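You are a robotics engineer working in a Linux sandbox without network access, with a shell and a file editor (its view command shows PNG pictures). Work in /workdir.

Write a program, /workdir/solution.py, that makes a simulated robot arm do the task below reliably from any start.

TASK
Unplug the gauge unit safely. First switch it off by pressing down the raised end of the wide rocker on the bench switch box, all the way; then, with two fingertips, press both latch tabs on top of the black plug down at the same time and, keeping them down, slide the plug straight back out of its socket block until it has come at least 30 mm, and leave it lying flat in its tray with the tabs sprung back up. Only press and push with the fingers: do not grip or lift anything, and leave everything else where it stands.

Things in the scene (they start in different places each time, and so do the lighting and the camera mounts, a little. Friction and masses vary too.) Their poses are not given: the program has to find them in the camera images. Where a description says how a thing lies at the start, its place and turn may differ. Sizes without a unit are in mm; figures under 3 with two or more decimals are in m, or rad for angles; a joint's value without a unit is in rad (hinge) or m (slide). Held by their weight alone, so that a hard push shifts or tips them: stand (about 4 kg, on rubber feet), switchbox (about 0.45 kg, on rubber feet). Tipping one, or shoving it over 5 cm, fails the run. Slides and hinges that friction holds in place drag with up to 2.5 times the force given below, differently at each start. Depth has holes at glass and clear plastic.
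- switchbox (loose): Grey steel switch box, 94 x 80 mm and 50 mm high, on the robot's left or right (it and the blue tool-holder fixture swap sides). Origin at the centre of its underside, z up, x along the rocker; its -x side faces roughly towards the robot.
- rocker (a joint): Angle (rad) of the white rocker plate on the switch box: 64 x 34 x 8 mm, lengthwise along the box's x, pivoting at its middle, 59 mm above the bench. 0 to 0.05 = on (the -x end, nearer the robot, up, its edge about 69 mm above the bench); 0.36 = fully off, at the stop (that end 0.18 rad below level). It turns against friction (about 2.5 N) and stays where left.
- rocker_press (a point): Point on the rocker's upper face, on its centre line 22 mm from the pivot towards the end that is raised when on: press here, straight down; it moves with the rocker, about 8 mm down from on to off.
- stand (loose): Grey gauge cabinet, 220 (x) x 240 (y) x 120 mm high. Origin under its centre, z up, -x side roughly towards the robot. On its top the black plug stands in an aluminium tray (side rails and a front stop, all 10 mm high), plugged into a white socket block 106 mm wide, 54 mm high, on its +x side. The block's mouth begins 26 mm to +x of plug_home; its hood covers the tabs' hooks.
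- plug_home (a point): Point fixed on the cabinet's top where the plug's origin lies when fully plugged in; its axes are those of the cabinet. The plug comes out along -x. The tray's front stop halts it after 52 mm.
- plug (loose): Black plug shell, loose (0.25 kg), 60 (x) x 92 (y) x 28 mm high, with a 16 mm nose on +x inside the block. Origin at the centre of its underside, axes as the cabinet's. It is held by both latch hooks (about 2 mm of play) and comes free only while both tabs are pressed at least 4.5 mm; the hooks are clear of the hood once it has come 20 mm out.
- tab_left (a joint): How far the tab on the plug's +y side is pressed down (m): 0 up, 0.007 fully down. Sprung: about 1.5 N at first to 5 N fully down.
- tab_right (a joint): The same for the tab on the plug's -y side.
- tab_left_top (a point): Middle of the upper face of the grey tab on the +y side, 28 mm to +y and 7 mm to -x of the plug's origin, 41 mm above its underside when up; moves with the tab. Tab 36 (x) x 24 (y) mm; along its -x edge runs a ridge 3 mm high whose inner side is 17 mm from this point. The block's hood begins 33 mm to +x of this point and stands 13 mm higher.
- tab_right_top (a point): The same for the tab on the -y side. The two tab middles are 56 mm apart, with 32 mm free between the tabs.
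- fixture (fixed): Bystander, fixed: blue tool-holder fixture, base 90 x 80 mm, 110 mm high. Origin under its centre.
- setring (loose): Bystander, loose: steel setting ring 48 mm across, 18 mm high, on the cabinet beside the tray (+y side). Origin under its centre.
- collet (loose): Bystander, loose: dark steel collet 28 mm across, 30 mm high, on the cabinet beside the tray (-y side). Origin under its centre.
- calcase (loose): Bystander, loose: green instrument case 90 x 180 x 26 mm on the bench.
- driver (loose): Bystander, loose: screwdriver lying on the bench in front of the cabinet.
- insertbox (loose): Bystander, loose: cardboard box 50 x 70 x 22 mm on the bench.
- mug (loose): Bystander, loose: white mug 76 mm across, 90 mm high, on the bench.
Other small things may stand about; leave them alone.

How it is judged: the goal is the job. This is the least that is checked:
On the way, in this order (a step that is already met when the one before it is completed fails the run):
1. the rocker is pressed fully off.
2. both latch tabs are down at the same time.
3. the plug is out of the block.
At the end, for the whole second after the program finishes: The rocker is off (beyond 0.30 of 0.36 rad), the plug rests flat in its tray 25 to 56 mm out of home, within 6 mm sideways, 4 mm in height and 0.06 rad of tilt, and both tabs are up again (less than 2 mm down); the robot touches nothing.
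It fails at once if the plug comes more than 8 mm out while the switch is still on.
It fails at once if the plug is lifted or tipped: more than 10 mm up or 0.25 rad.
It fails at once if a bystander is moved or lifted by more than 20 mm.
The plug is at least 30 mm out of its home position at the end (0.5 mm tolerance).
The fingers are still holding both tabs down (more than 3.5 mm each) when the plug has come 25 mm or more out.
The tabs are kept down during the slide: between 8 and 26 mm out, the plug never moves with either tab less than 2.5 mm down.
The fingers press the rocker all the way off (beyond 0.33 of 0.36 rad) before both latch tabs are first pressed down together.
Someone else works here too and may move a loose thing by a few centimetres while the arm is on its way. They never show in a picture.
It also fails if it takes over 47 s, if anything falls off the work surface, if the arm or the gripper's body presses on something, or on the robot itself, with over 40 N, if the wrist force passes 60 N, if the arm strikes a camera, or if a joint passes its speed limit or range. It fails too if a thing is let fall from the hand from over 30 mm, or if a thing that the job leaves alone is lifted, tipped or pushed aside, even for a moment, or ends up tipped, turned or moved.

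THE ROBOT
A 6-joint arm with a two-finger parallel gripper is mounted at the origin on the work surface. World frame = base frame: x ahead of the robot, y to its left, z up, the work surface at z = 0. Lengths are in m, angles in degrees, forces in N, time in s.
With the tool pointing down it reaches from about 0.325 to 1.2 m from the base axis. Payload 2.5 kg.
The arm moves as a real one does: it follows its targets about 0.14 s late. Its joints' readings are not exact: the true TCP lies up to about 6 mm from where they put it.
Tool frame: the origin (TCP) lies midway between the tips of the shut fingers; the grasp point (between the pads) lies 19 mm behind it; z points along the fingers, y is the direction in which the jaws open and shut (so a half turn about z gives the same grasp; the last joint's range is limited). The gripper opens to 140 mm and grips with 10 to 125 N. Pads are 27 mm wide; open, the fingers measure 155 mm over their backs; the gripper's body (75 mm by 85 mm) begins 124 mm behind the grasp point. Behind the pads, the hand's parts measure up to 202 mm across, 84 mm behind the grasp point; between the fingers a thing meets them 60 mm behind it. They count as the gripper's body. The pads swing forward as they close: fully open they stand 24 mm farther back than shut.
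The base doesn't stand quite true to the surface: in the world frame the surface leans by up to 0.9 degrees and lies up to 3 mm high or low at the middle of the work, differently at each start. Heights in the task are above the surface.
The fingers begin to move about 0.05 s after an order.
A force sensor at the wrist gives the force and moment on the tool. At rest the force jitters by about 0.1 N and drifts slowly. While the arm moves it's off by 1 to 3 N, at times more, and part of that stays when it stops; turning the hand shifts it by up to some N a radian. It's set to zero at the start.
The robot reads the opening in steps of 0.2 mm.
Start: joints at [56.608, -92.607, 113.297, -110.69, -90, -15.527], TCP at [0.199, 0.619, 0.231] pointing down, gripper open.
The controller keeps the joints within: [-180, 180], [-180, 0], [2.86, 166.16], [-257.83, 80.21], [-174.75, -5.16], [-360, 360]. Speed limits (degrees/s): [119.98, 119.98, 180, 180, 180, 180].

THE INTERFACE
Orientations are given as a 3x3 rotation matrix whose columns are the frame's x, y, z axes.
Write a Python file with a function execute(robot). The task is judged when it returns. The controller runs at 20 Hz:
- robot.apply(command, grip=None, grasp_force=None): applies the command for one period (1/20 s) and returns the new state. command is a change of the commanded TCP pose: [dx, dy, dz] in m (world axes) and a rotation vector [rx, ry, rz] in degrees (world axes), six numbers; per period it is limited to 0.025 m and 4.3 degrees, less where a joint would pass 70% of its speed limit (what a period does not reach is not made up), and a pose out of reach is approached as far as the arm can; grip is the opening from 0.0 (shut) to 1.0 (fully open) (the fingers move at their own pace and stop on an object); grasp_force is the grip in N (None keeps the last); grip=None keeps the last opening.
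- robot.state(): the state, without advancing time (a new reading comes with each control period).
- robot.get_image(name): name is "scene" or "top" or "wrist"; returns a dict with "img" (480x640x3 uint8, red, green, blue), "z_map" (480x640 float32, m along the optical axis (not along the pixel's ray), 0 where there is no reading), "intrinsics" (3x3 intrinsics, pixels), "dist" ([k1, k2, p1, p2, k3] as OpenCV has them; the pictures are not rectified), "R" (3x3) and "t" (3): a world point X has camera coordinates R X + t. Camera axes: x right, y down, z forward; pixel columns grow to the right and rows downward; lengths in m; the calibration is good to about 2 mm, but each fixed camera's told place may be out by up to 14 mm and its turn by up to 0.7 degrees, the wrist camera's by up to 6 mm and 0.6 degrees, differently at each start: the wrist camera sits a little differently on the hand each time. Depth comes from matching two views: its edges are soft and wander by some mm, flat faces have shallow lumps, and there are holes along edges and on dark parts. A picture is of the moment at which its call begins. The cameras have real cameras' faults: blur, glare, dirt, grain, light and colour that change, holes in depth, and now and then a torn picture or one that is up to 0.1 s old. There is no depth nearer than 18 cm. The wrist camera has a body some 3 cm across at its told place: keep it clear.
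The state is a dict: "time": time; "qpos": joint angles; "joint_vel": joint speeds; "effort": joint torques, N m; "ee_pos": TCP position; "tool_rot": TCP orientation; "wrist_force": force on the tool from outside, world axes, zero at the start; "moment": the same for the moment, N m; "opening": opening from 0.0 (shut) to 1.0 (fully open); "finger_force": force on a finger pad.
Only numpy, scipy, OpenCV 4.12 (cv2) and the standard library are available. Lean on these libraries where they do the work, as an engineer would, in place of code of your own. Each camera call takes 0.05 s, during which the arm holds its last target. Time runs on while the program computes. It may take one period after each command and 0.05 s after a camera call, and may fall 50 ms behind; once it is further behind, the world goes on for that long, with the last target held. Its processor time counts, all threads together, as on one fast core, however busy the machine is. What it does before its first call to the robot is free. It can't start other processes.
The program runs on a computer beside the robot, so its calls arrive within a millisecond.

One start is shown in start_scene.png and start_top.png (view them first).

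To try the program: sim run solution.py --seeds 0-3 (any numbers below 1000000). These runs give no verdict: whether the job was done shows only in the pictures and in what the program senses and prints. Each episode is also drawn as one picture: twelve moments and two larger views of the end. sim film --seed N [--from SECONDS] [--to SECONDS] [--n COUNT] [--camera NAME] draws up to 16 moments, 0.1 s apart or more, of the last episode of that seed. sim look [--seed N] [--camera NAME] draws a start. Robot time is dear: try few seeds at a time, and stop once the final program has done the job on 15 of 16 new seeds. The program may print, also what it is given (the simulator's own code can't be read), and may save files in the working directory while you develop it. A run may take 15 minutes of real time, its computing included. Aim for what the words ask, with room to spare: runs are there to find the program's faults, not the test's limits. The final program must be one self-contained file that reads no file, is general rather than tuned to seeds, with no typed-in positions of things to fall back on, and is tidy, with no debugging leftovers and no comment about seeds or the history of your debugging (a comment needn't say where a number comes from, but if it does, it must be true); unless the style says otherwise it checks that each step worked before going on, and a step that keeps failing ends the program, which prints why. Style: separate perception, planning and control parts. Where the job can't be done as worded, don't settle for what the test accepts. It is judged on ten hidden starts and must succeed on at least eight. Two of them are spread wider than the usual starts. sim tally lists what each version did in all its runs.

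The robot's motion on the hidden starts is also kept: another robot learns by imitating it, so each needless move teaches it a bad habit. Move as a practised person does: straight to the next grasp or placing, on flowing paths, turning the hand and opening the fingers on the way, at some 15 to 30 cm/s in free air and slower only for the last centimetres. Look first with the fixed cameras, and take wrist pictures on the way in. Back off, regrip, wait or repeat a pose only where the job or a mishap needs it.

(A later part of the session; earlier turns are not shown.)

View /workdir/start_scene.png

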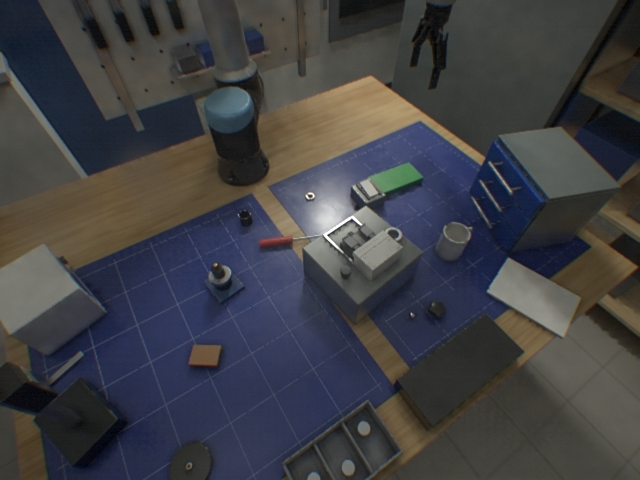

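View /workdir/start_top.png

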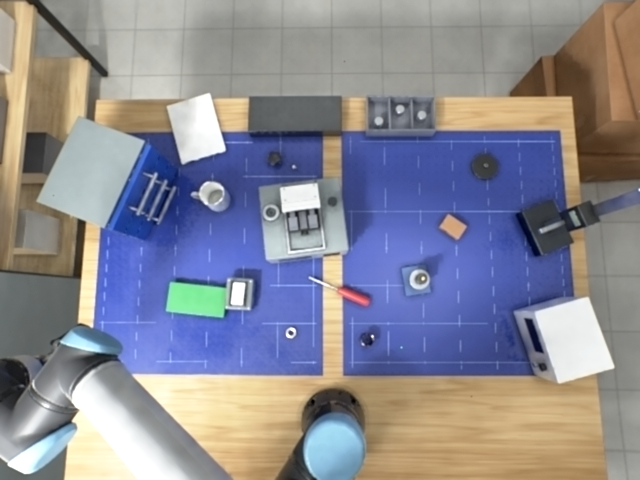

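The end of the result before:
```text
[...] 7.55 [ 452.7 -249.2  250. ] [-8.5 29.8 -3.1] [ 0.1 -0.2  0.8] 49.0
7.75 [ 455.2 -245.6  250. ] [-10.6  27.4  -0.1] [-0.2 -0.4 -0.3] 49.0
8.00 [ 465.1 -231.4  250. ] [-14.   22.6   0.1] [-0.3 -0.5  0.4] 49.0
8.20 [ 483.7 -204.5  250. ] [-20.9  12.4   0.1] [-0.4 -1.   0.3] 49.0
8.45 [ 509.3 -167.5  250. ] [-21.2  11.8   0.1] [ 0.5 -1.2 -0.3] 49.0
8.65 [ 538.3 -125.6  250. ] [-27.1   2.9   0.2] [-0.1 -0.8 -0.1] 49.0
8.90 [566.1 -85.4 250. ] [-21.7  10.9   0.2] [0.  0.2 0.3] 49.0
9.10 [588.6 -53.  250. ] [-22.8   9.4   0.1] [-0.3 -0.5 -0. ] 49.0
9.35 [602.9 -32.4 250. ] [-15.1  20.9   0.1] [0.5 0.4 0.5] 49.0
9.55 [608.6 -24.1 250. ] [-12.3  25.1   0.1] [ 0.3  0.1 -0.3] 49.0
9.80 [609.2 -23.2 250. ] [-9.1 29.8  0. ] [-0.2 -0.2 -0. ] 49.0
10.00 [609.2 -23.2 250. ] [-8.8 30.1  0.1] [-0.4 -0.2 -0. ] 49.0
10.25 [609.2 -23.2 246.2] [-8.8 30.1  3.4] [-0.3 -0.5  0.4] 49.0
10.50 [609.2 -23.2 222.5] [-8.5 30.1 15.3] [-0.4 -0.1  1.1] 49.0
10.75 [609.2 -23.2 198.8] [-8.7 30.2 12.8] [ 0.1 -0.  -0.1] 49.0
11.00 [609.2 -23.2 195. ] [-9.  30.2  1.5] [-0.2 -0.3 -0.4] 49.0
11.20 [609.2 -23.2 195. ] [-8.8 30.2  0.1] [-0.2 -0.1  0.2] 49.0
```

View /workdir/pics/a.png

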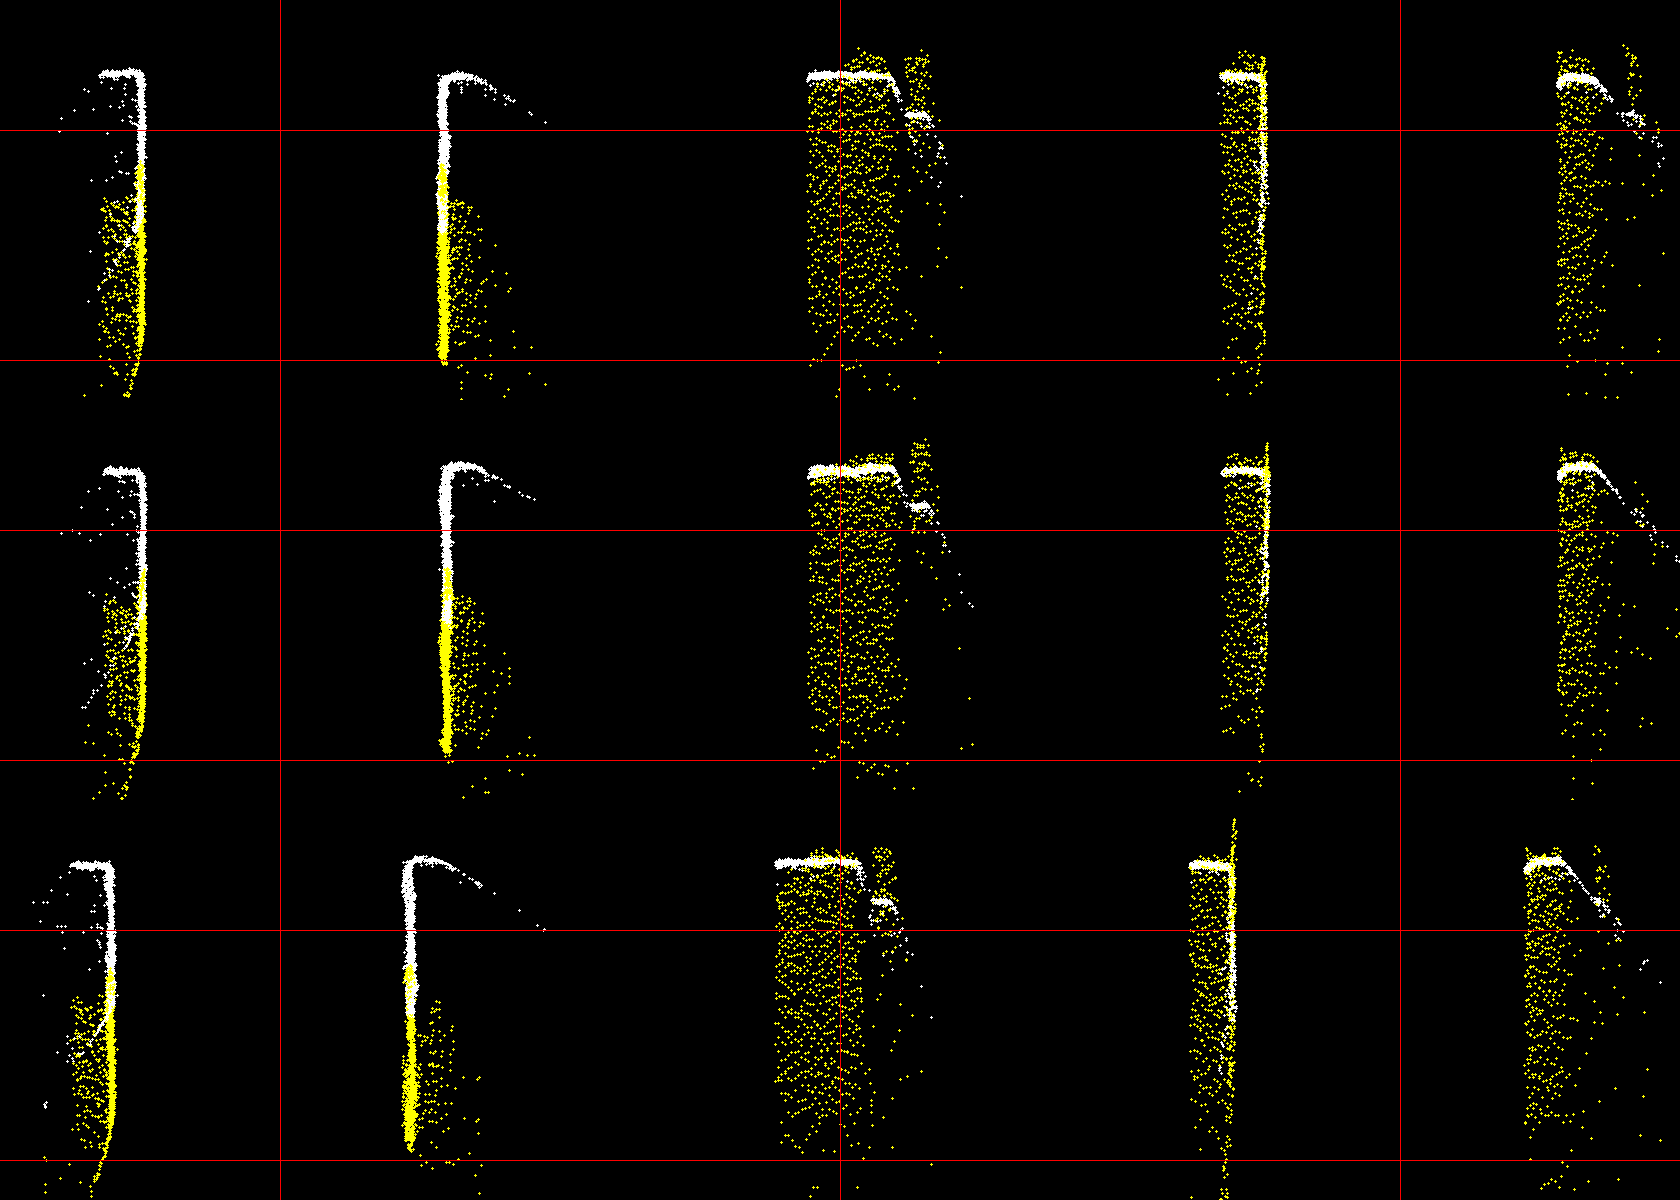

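```bash
cd /workdir; cat > p_head.py <<'E'
"""Switch the gauge unit off, then press the plug's two latch tabs and slide it out of its socket.

Perception finds the switch box and the socket block as raised rectangles in depth pictures,
planning lays rounded paths to them, and control follows the paths and presses by feel.
Lengths are in m, angles in rad, forces in N.
"""
from collections import deque
from dataclasses import dataclass

import cv2
import numpy as np
from scipy.optimize import least_squares

cv2.setNumThreads(1)


class Failure(Exception):
    """A step that could not be done; the message says why."""


@dataclass(frozen=True)
class Face:
    """The flat rectangular top of a thing."""
    name: str
    size: tuple       # along the thing's x and y
    base: float       # height of the surface it stands on, above the bench
    height: float     # above that surface
    relief: float     # how far its own parts rise above it


@dataclass(frozen=True)
class Pose:
    """A level frame: its origin and its turn about the vertical."""
    pos: np.ndarray
    yaw: float

    def axes(self):
        c, s = np.cos(self.yaw), np.sin(self.yaw)
        return np.array([[c, -s, 0.0], [s, c, 0.0], [0.0, 0.0, 1.0]])

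    def to_world(self, local):
        return self.pos + np.asarray(local) @ self.axes().T

    def to_local(self, world):
        return (np.asarray(world) - self.pos) @ self.axes()


SWITCH_BOX = Face("switch box", (0.094, 0.080), 0.0, 0.050, 0.024)
CABINET = Face("cabinet", (0.220, 0.240), 0.0, 0.120, 0.062)
BLOCK = Face("socket block", (0.070, 0.106), 0.120, 0.054, 0.008)

PAD_WIDTH = 0.027
PAD_THICKNESS = 0.0075
FULL_OPENING = 0.140

E
cat > p_perc.py <<'E'

# ---------------------------------------------------------------- perception

class View:
    """One depth picture, placed in the world."""

    def __init__(self, picture, shift=(0.0, 0.0, 0.0)):
        self.depth = picture["z_map"]
        self.K = np.asarray(picture["intrinsics"], float)
        self.dist = np.asarray(picture["dist"], float)
        self.R = np.asarray(picture["R"], float)
        self.eye = -self.R.T @ picture["t"] + shift

    def seen_through(self, points):
        """The surface points on the camera's rays through `points`; NaN without a reading."""
        rays = points - self.eye
        x, y, z = np.moveaxis(cv2.transform(rays, self.R), -1, 0)
        x, y = x / z, y / z
        k1, k2, p1, p2, k3 = self.dist
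        r2 = x * x + y * y
        radial = 1 + r2 * (k1 + r2 * (k2 + r2 * k3))
        u = self.K[0, 0] * (x * radial + 2 * p1 * x * y + p2 * (r2 + 2 * x * x)) + self.K[0, 2]
        v = self.K[1, 1] * (y * radial + 2 * p2 * x * y + p1 * (r2 + 2 * y * y)) + self.K[1, 2]
        depth = cv2.remap(self.depth, u.astype(np.float32), v.astype(np.float32), cv2.INTER_NEAREST)
        valid = (depth > 0) & (z > 0) & (r2 < 1.5)
        return self.eye + rays * np.where(valid, depth / z, np.nan)[..., None]

    def nearer_than(self, limit):
        """All surface points whose depth is under `limit`."""
        v, u = np.nonzero((self.depth > 0) & (self.depth < limit))
        if not len(u):
            return np.empty((0, 3))
        xy = cv2.undistortPoints(np.c_[u, v].astype(float)[:, None], self.K, self.dist)[:, 0]
        return self.eye + (np.c_[xy, np.ones(len(xy))] * self.depth[v, u, None]) @ self.R


def level_grid(frame, half_size, cell):
    """Points on the frame's xy plane, centred on its origin: columns along x, rows along y."""
    nx, ny = (round(h / cell) for h in half_size)
    ex, ey, _ = frame.axes().T * cell
    return frame.pos + np.arange(-nx, nx + 1)[None, :, None] * ex + np.arange(-ny, ny + 1)[:, None, None] * ey


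def commonest_height(heights, near, within):
    """Height of the largest level surface `within` a distance of `near`, or None."""
    heights = heights[np.abs(heights - near) < within]
    if len(heights) < 30:
        return None
    counts, edges = np.histogram(heights, np.arange(near - within, near + within + 0.001, 0.002))
    peak = edges[np.argmax(np.convolve(counts, np.ones(3), "same"))] + 0.001
    return float(np.median(heights[np.abs(heights - peak) < 0.004]))


def best_placement(covered, bare, frame, cell, face, yaws):
    """Slide and turn the face's outline over a grid of cells known to be covered by it, or bare."""
    evidence = covered.astype(np.float32) - bare
    centre = (np.array(evidence.shape[::-1]) - 1) / 2
    inner = tuple(2 * round((s / cell - 1) / 2) + 1 for s in face.size)
    outer = tuple(n + 2 * round(0.012 / cell) for n in inner)
    best = (-np.inf, None)
    for yaw in yaws:
        turn = cv2.getRotationMatrix2D(tuple(centre), np.degrees(yaw - frame.yaw), 1.0)
        turned = cv2.warpAffine(evidence, turn, evidence.shape[::-1])
        inside, with_rim = (cv2.boxFilter(turned, -1, k, normalize=False, borderType=cv2.BORDER_CONSTANT)
                            for k in (inner, outer))
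        _, score, _, at = cv2.minMaxLoc(2 * inside - with_rim)
        if score > best[0]:
            best = (score, Pose(Pose(frame.pos, yaw).to_world(np.r_[(at - centre) * cell, 0.0]), yaw))
    return best[0] / np.prod(outer), best[1]


def find_in_fixed_view(view):
    """Rough poses of the switch box and the socket block anywhere in reach, or None."""
    cell = 0.004
    area = Pose(np.array([0.55, 0.0, 0.0]), 0.0)
    grid = level_grid(area, (0.62, 0.62), cell)
    ground = view.seen_through(grid[::4, ::4]).reshape(-1, 3)
    ground = ground[np.abs(ground[:, 2]) < 0.04]
    if len(ground) < 200:
        return None
    bench = least_squares(lambda p: ground[:, :2] @ p[:2] + p[2] - ground[:, 2],
                          [0.0, 0.0, np.median(ground[:, 2])], loss="cauchy", f_scale=0.003).x

    def search(face, frame, half_size):
        points = level_grid(frame, half_size, cell)
        points[..., 2] = points[..., :2] @ bench[:2] + bench[2] + face.base + face.height
        rise = view.seen_through(points)[..., 2] - points[..., 2]
        covered = (rise > -0.009) & (rise < face.relief)
        score, pose = best_placement(covered, np.isfinite(rise) & ~covered, frame, cell, face,
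                                     np.radians(np.arange(-60, 61, 4)))
        found = Pose(np.r_[pose.pos[:2], face.base + face.height], pose.yaw)
        print('   coarse', face.name, round(score,2)) #DEV
        return found if score > 0.55 else None

    box = search(SWITCH_BOX, area, (0.62, 0.62))
    cabinet = search(CABINET, area, (0.45, 0.45))
    block = cabinet and search(BLOCK, cabinet, (0.14, 0.14))
    return (box, block) if box and block else None


def fit_outline(view, face, guess):
    """Refine a pose that is good to a few mm by fitting the face's edges; None if they do not fit."""
    cell = 0.001
    half = np.array(face.size) / 2
    grid = level_grid(guess, half + 0.012, cell)
    seen = view.seen_through(grid)[..., 2]
    top = commonest_height(seen, guess.pos[2], 0.006)
    if top is None:
        return None
    covered = ((seen > top - 0.006) & (seen < top + face.relief)).astype(np.uint8)
    covered = cv2.morphologyEx(covered, cv2.MORPH_CLOSE, np.ones((3, 3)))
    contours, _ = cv2.findContours(covered, cv2.RETR_EXTERNAL, cv2.CHAIN_APPROX_NONE)
    columns, rows = max(contours, key=cv2.contourArea)[:, 0].T
    edge = view.eye + (grid[rows, columns] - view.eye) * (top - view.eye[2]) / (guess.pos[2] - view.eye[2])

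    def beyond_sides(p):
        return np.abs(Pose(np.r_[p[:2], top], p[2]).to_local(edge)[:, :2]) - half - p[3]

    p = np.r_[guess.pos[:2], guess.yaw, 0.0]
    for scale in (0.002, 0.0007):
        p = least_squares(lambda q: np.r_[beyond_sides(q).max(axis=1), 3 * q[3]], p, loss="cauchy",
                          f_scale=scale, x_scale=[1, 1, 20, 1], max_nfev=12).x
    on_side = (np.abs(beyond_sides(p)) < 0.0015).sum(axis=0) * cell / (4 * half[::-1])
    print('   fit', face.name, on_side.round(2), round(p[3]*1000,2)) #DEV
    if on_side.min() < 0.3 or on_side.mean() < 0.45 or abs(p[3]) > 0.002:
        return None
    return Pose(np.r_[p[:2], top], p[2])


def find_in_wrist_view(view, face, prior):
    """Exact pose of a face lying within about 9 cm and 25 degrees of `prior`, or None."""
    cell = 0.002
    around = level_grid(Pose(np.r_[prior.pos[:2], face.base], prior.yaw), (0.15, 0.15), 0.005)
    base = commonest_height(view.seen_through(around)[..., 2], face.base, 0.03)
    if base is None:
        return None
    frame = Pose(np.r_[prior.pos[:2], base + face.height], prior.yaw)
    rise = view.seen_through(level_grid(frame, (0.15, 0.15), cell))[..., 2] - frame.pos[2]
    score, guess = best_placement((rise > -0.007) & (rise < face.relief), rise <= -0.007, frame, cell, face,
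                                  prior.yaw + np.radians(np.arange(-24, 25, 3)))
    print('   wrist', face.name, round(score,2)) #DEV
    return fit_outline(view, face, guess) if score > 0.35 else None


def wrist_mount_error(picture, state):
    """Where the wrist camera puts the open pads minus where they are, in tool axes, or None."""
    points = (View(picture).nearer_than(0.25) - state["ee_pos"]) @ state["tool_rot"]
    points = points[(points[:, 2] > -0.052) & (points[:, 2] < -0.030)]
    fronts, insides = [], []
    for side in (1, -1):
        pad = points[np.abs(side * points[:, 1] - FULL_OPENING / 2) < 0.02]
        if len(pad) < 100:
            return None
        insides.append(np.median(pad[pad[:, 0] < np.median(pad[:, 0]), 1]))
        behind_inside = side * (pad[:, 1] - insides[-1])
        rim = pad[(behind_inside > 0.002) & (behind_inside < 0.006), 0]
        if len(rim) < 10:
            return None
        fronts.append(np.median(rim))
    error = np.array([np.mean(fronts) - PAD_WIDTH / 2, np.mean(insides), 0.0])
    print('   mount', np.round(fronts,4), np.round(insides,4)) #DEV
    return error if np.linalg.norm(error) < 0.011 else None


def rocker_angle(view, box):
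    """The rocker's angle (0 on, 0.36 off) from the slope of its face, or None if it is hidden."""
    grid = level_grid(Pose(box.to_world([0.0, 0.0, 0.013]), box.yaw), (0.034, 0.018), 0.001)
    x, y, z = box.to_local(view.seen_through(grid).reshape(-1, 3)).T
    face = (np.abs(x) < 0.027) & (np.abs(y) < 0.013) & (z > 0.003) & (z < 0.023)
    if face.sum() < 200 or np.ptp(x[face]) < 0.025:
        return None
    dx, dz, _, _ = cv2.fitLine(np.c_[x[face], z[face]] * 1000, cv2.DIST_HUBER, 0.5, 0.01, 0.001).ravel()
    return 0.18 + float(np.arctan(dz / dx))

E
cat p_head.py p_perc.py > perc.py
cat > t1.py <<'E'
from perc import *
import pickle,glob,time
np.set_printoptions(precision=1,suppress=True,linewidth=200)
f=lambda p: None if p is None else (p.pos*1000,round(np.degrees(p.yaw),1))
for n in sorted(glob.glob('data/cap*')):
    d=pickle.load(open(n,'rb'))
    for cam in ('top','scene'):
        t=time.time();r=find_in_fixed_view(View(d[cam]));print(cam,r and [f(p) for p in r],time.time()-t)
    print(wrist_mount_error(d['wrist'],d['state'])*1000)
ort=[]
for n in sorted(glob.glob('data/sv*')):
    d=pickle.load(open(n,'rb')); box,blk=find_in_fixed_view(View(d['top']));print(f(box),f(blk))
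    e=wrist_mount_error(d['ims'][0][2],d['ims'][0][1]);row=[]
    for tag,s,c in d['ims'][3:]:
        v=View(c,-s['tool_rot']@e);t=time.time()
        fa,pr=(SWITCH_BOX,box) if s['time']<7 else (BLOCK,blk)
        p=find_in_wrist_view(v,fa,pr)
        print(tag,round(s['time'],2),s['ee_pos']*1000,f(p),round(time.time()-t,3),rocker_angle(v,p) if p and fa is SWITCH_BOX else '')
        if tag in('b16','c25'):
            g=level_grid(Pose(p.to_world([-.04 if tag=='c25' else 0,0,-.013 if tag=='c25' else 0.005]),p.yaw),(.09,.06),.00025)
            z=v.seen_through(g)[...,2]-p.pos[2]
            im=cv2.applyColorMap(np.clip(np.nan_to_num((z+(.055 if tag=='c25' else .02))/.06*255),0,255).astype(np.uint8),cv2.COLORMAP_TURBO)
            im[::40,::2]=255;im[::2,::40]=255;im[240]=0;im[:,360]=0
            row.append(im)
    ort.append(np.hstack(row))
cv2.imwrite('pics/a.png',np.vstack(ort))
E
python3 t1.py
```

View /workdir/pics/a.png

```text
   coarse switch box 0.81
   coarse cabinet 0.85
   coarse socket block 0.79
top [(array([ 567.4, -274.4,   50. ]), np.float64(12.0)), (array([670.2, -55.8, 174. ]), np.float64(4.0))] 0.05190753936767578
   coarse switch box 0.83
   coarse cabinet 0.9
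   coarse socket block 0.9
scene [(array([ 575. , -267.6,   50. ]), np.float64(20.0)), (array([673.3, -43.5, 174. ]), np.float64(4.0))] 0.045821428298950195
   mount [0. 0.] [ 0.1 -0.1]
[-0.   0.8  0. ]
   coarse switch box 0.82
   coarse cabinet 0.85
   coarse socket block 0.81
top [(array([ 474.2, -251.9,   50. ]), np.float64(-8.0)), (array([671.9, -39.1, 174. ]), np.float64(-16.0))] 0.05199909210205078
   coarse switch box 0.79
   coarse cabinet 0.87
   coarse socket block 0.92
scene [(array([ 463.4, -242.3,   50. ]), np.float64(-8.0)), (array([661.5, -32. , 174. ]), np.float64(-16.0))] 0.048705101013183594
   mount [0. 0.] [ 0.1 -0.1]
[-4.6  2.   0. ]
   coarse switch box 0.78
   coarse cabinet 0.86
   coarse socket block 0.83
top [(array([476. , 317.9,  50. ]), np.float64(-4.0)), (array([695.1,  41.6, 174. ]), np.float64(-16.0))] 0.04589986801147461
   coarse switch box 0.86
   coarse cabinet 0.9
   coarse socket block 0.86
scene [(array([462., 312.,  50.]), np.float64(0.0)), (array([686.3,  40. , 174. ]), np.float64(-16.0))] 0.04385113716125488
   mount [0. 0.] [ 0.1 -0.1]
[-3.2  2.4  0. ]
   coarse switch box 0.79
   coarse cabinet 0.84
   coarse socket block 0.77
top [(array([357.3, 295.1,  50. ]), np.float64(24.0)), (array([702.6, 164.4, 174. ]), np.float64(16.0))] 0.046912431716918945
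   coarse switch box 0.84
   coarse cabinet 0.87
   coarse socket block 0.9
scene [(array([382.3, 264.2,  50. ]), np.float64(28.0)), (array([722.9, 137. , 174. ]), np.float64(16.0))] 0.04677772521972656
   mount [0. 0.] [ 0.1 -0.1]
[-2.4 -3.1  0. ]
   coarse switch box 0.77
   coarse cabinet 0.86
   coarse socket block 0.83
top [(array([537.5, 355.8,  50. ]), np.float64(28.0)), (array([654.5, 103.2, 174. ]), np.float64(-16.0))] 0.04438304901123047
   coarse switch box 0.83
   coarse cabinet 0.88
   coarse socket block 0.88
scene [(array([533.1, 342.8,  50. ]), np.float64(24.0)), (array([652.4,  96.8, 174. ]), np.float64(-12.0))] 0.044136762619018555
   mount [0. 0.] [ 0.1 -0.1]
[1.3 0.8 0. ]
   coarse switch box 0.74
   coarse cabinet 0.83
   coarse socket block 0.75
top [(array([ 625.5, -248.8,   50. ]), np.float64(16.0)), (array([717.3,  41.1, 174. ]), np.float64(-8.0))] 0.04821634292602539
   coarse switch box 0.86
   coarse cabinet 0.89
   coarse socket block 0.89
scene [(array([ 635.5, -258.3,   50. ]), np.float64(20.0)), (array([724.7,  36. , 174. ]), np.float64(-8.0))] 0.04786849021911621
   mount [0. 0.] [ 0.1 -0.1]
[4.6 2.1 0. ]
   coarse switch box 0.82
   coarse cabinet 0.85
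   coarse socket block 0.81
(array([ 474.2, -251.9,   50. ]), np.float64(-8.0)) (array([671.9, -39.1, 174. ]), np.float64(-16.0))
   mount [0. 0.] [ 0.1 -0.1]
mv 1.7 [305.9 262.5 231.5] None 0.0 
   wrist switch box 0.1
mv 2.25 [375.5  24.5 230.6] None 0.004 
   wrist switch box 0.36
   fit switch box [0.4 0.6] -17.49
mv 2.8 [ 427.  -159.   230.4] None 0.011 
   wrist switch box 0.68
   fit switch box [0.7 0.7] -1.52
mv 3.35 [ 443.4 -217.4  230.1] (array([ 465.9, -252.2,   47.3]), np.float64(-8.3)) 0.009 0.02507378935813903
   wrist switch box 0.55
   fit switch box [0.5 0.7] -3.86
b16 4.4 [ 443.8 -219.   160.1] None 0.011 
Traceback (most recent call last):
  File "/workdir/t1.py", line 20, in <module>
    g=level_grid(Pose(p.to_world([-.04 if tag=='c25' else 0,0,-.013 if tag=='c25' else 0.005]),p.yaw),(.09,.06),.00025)
                      ^^^^^^^^^^
AttributeError: 'NoneType' object has no attribute 'to_world'
```

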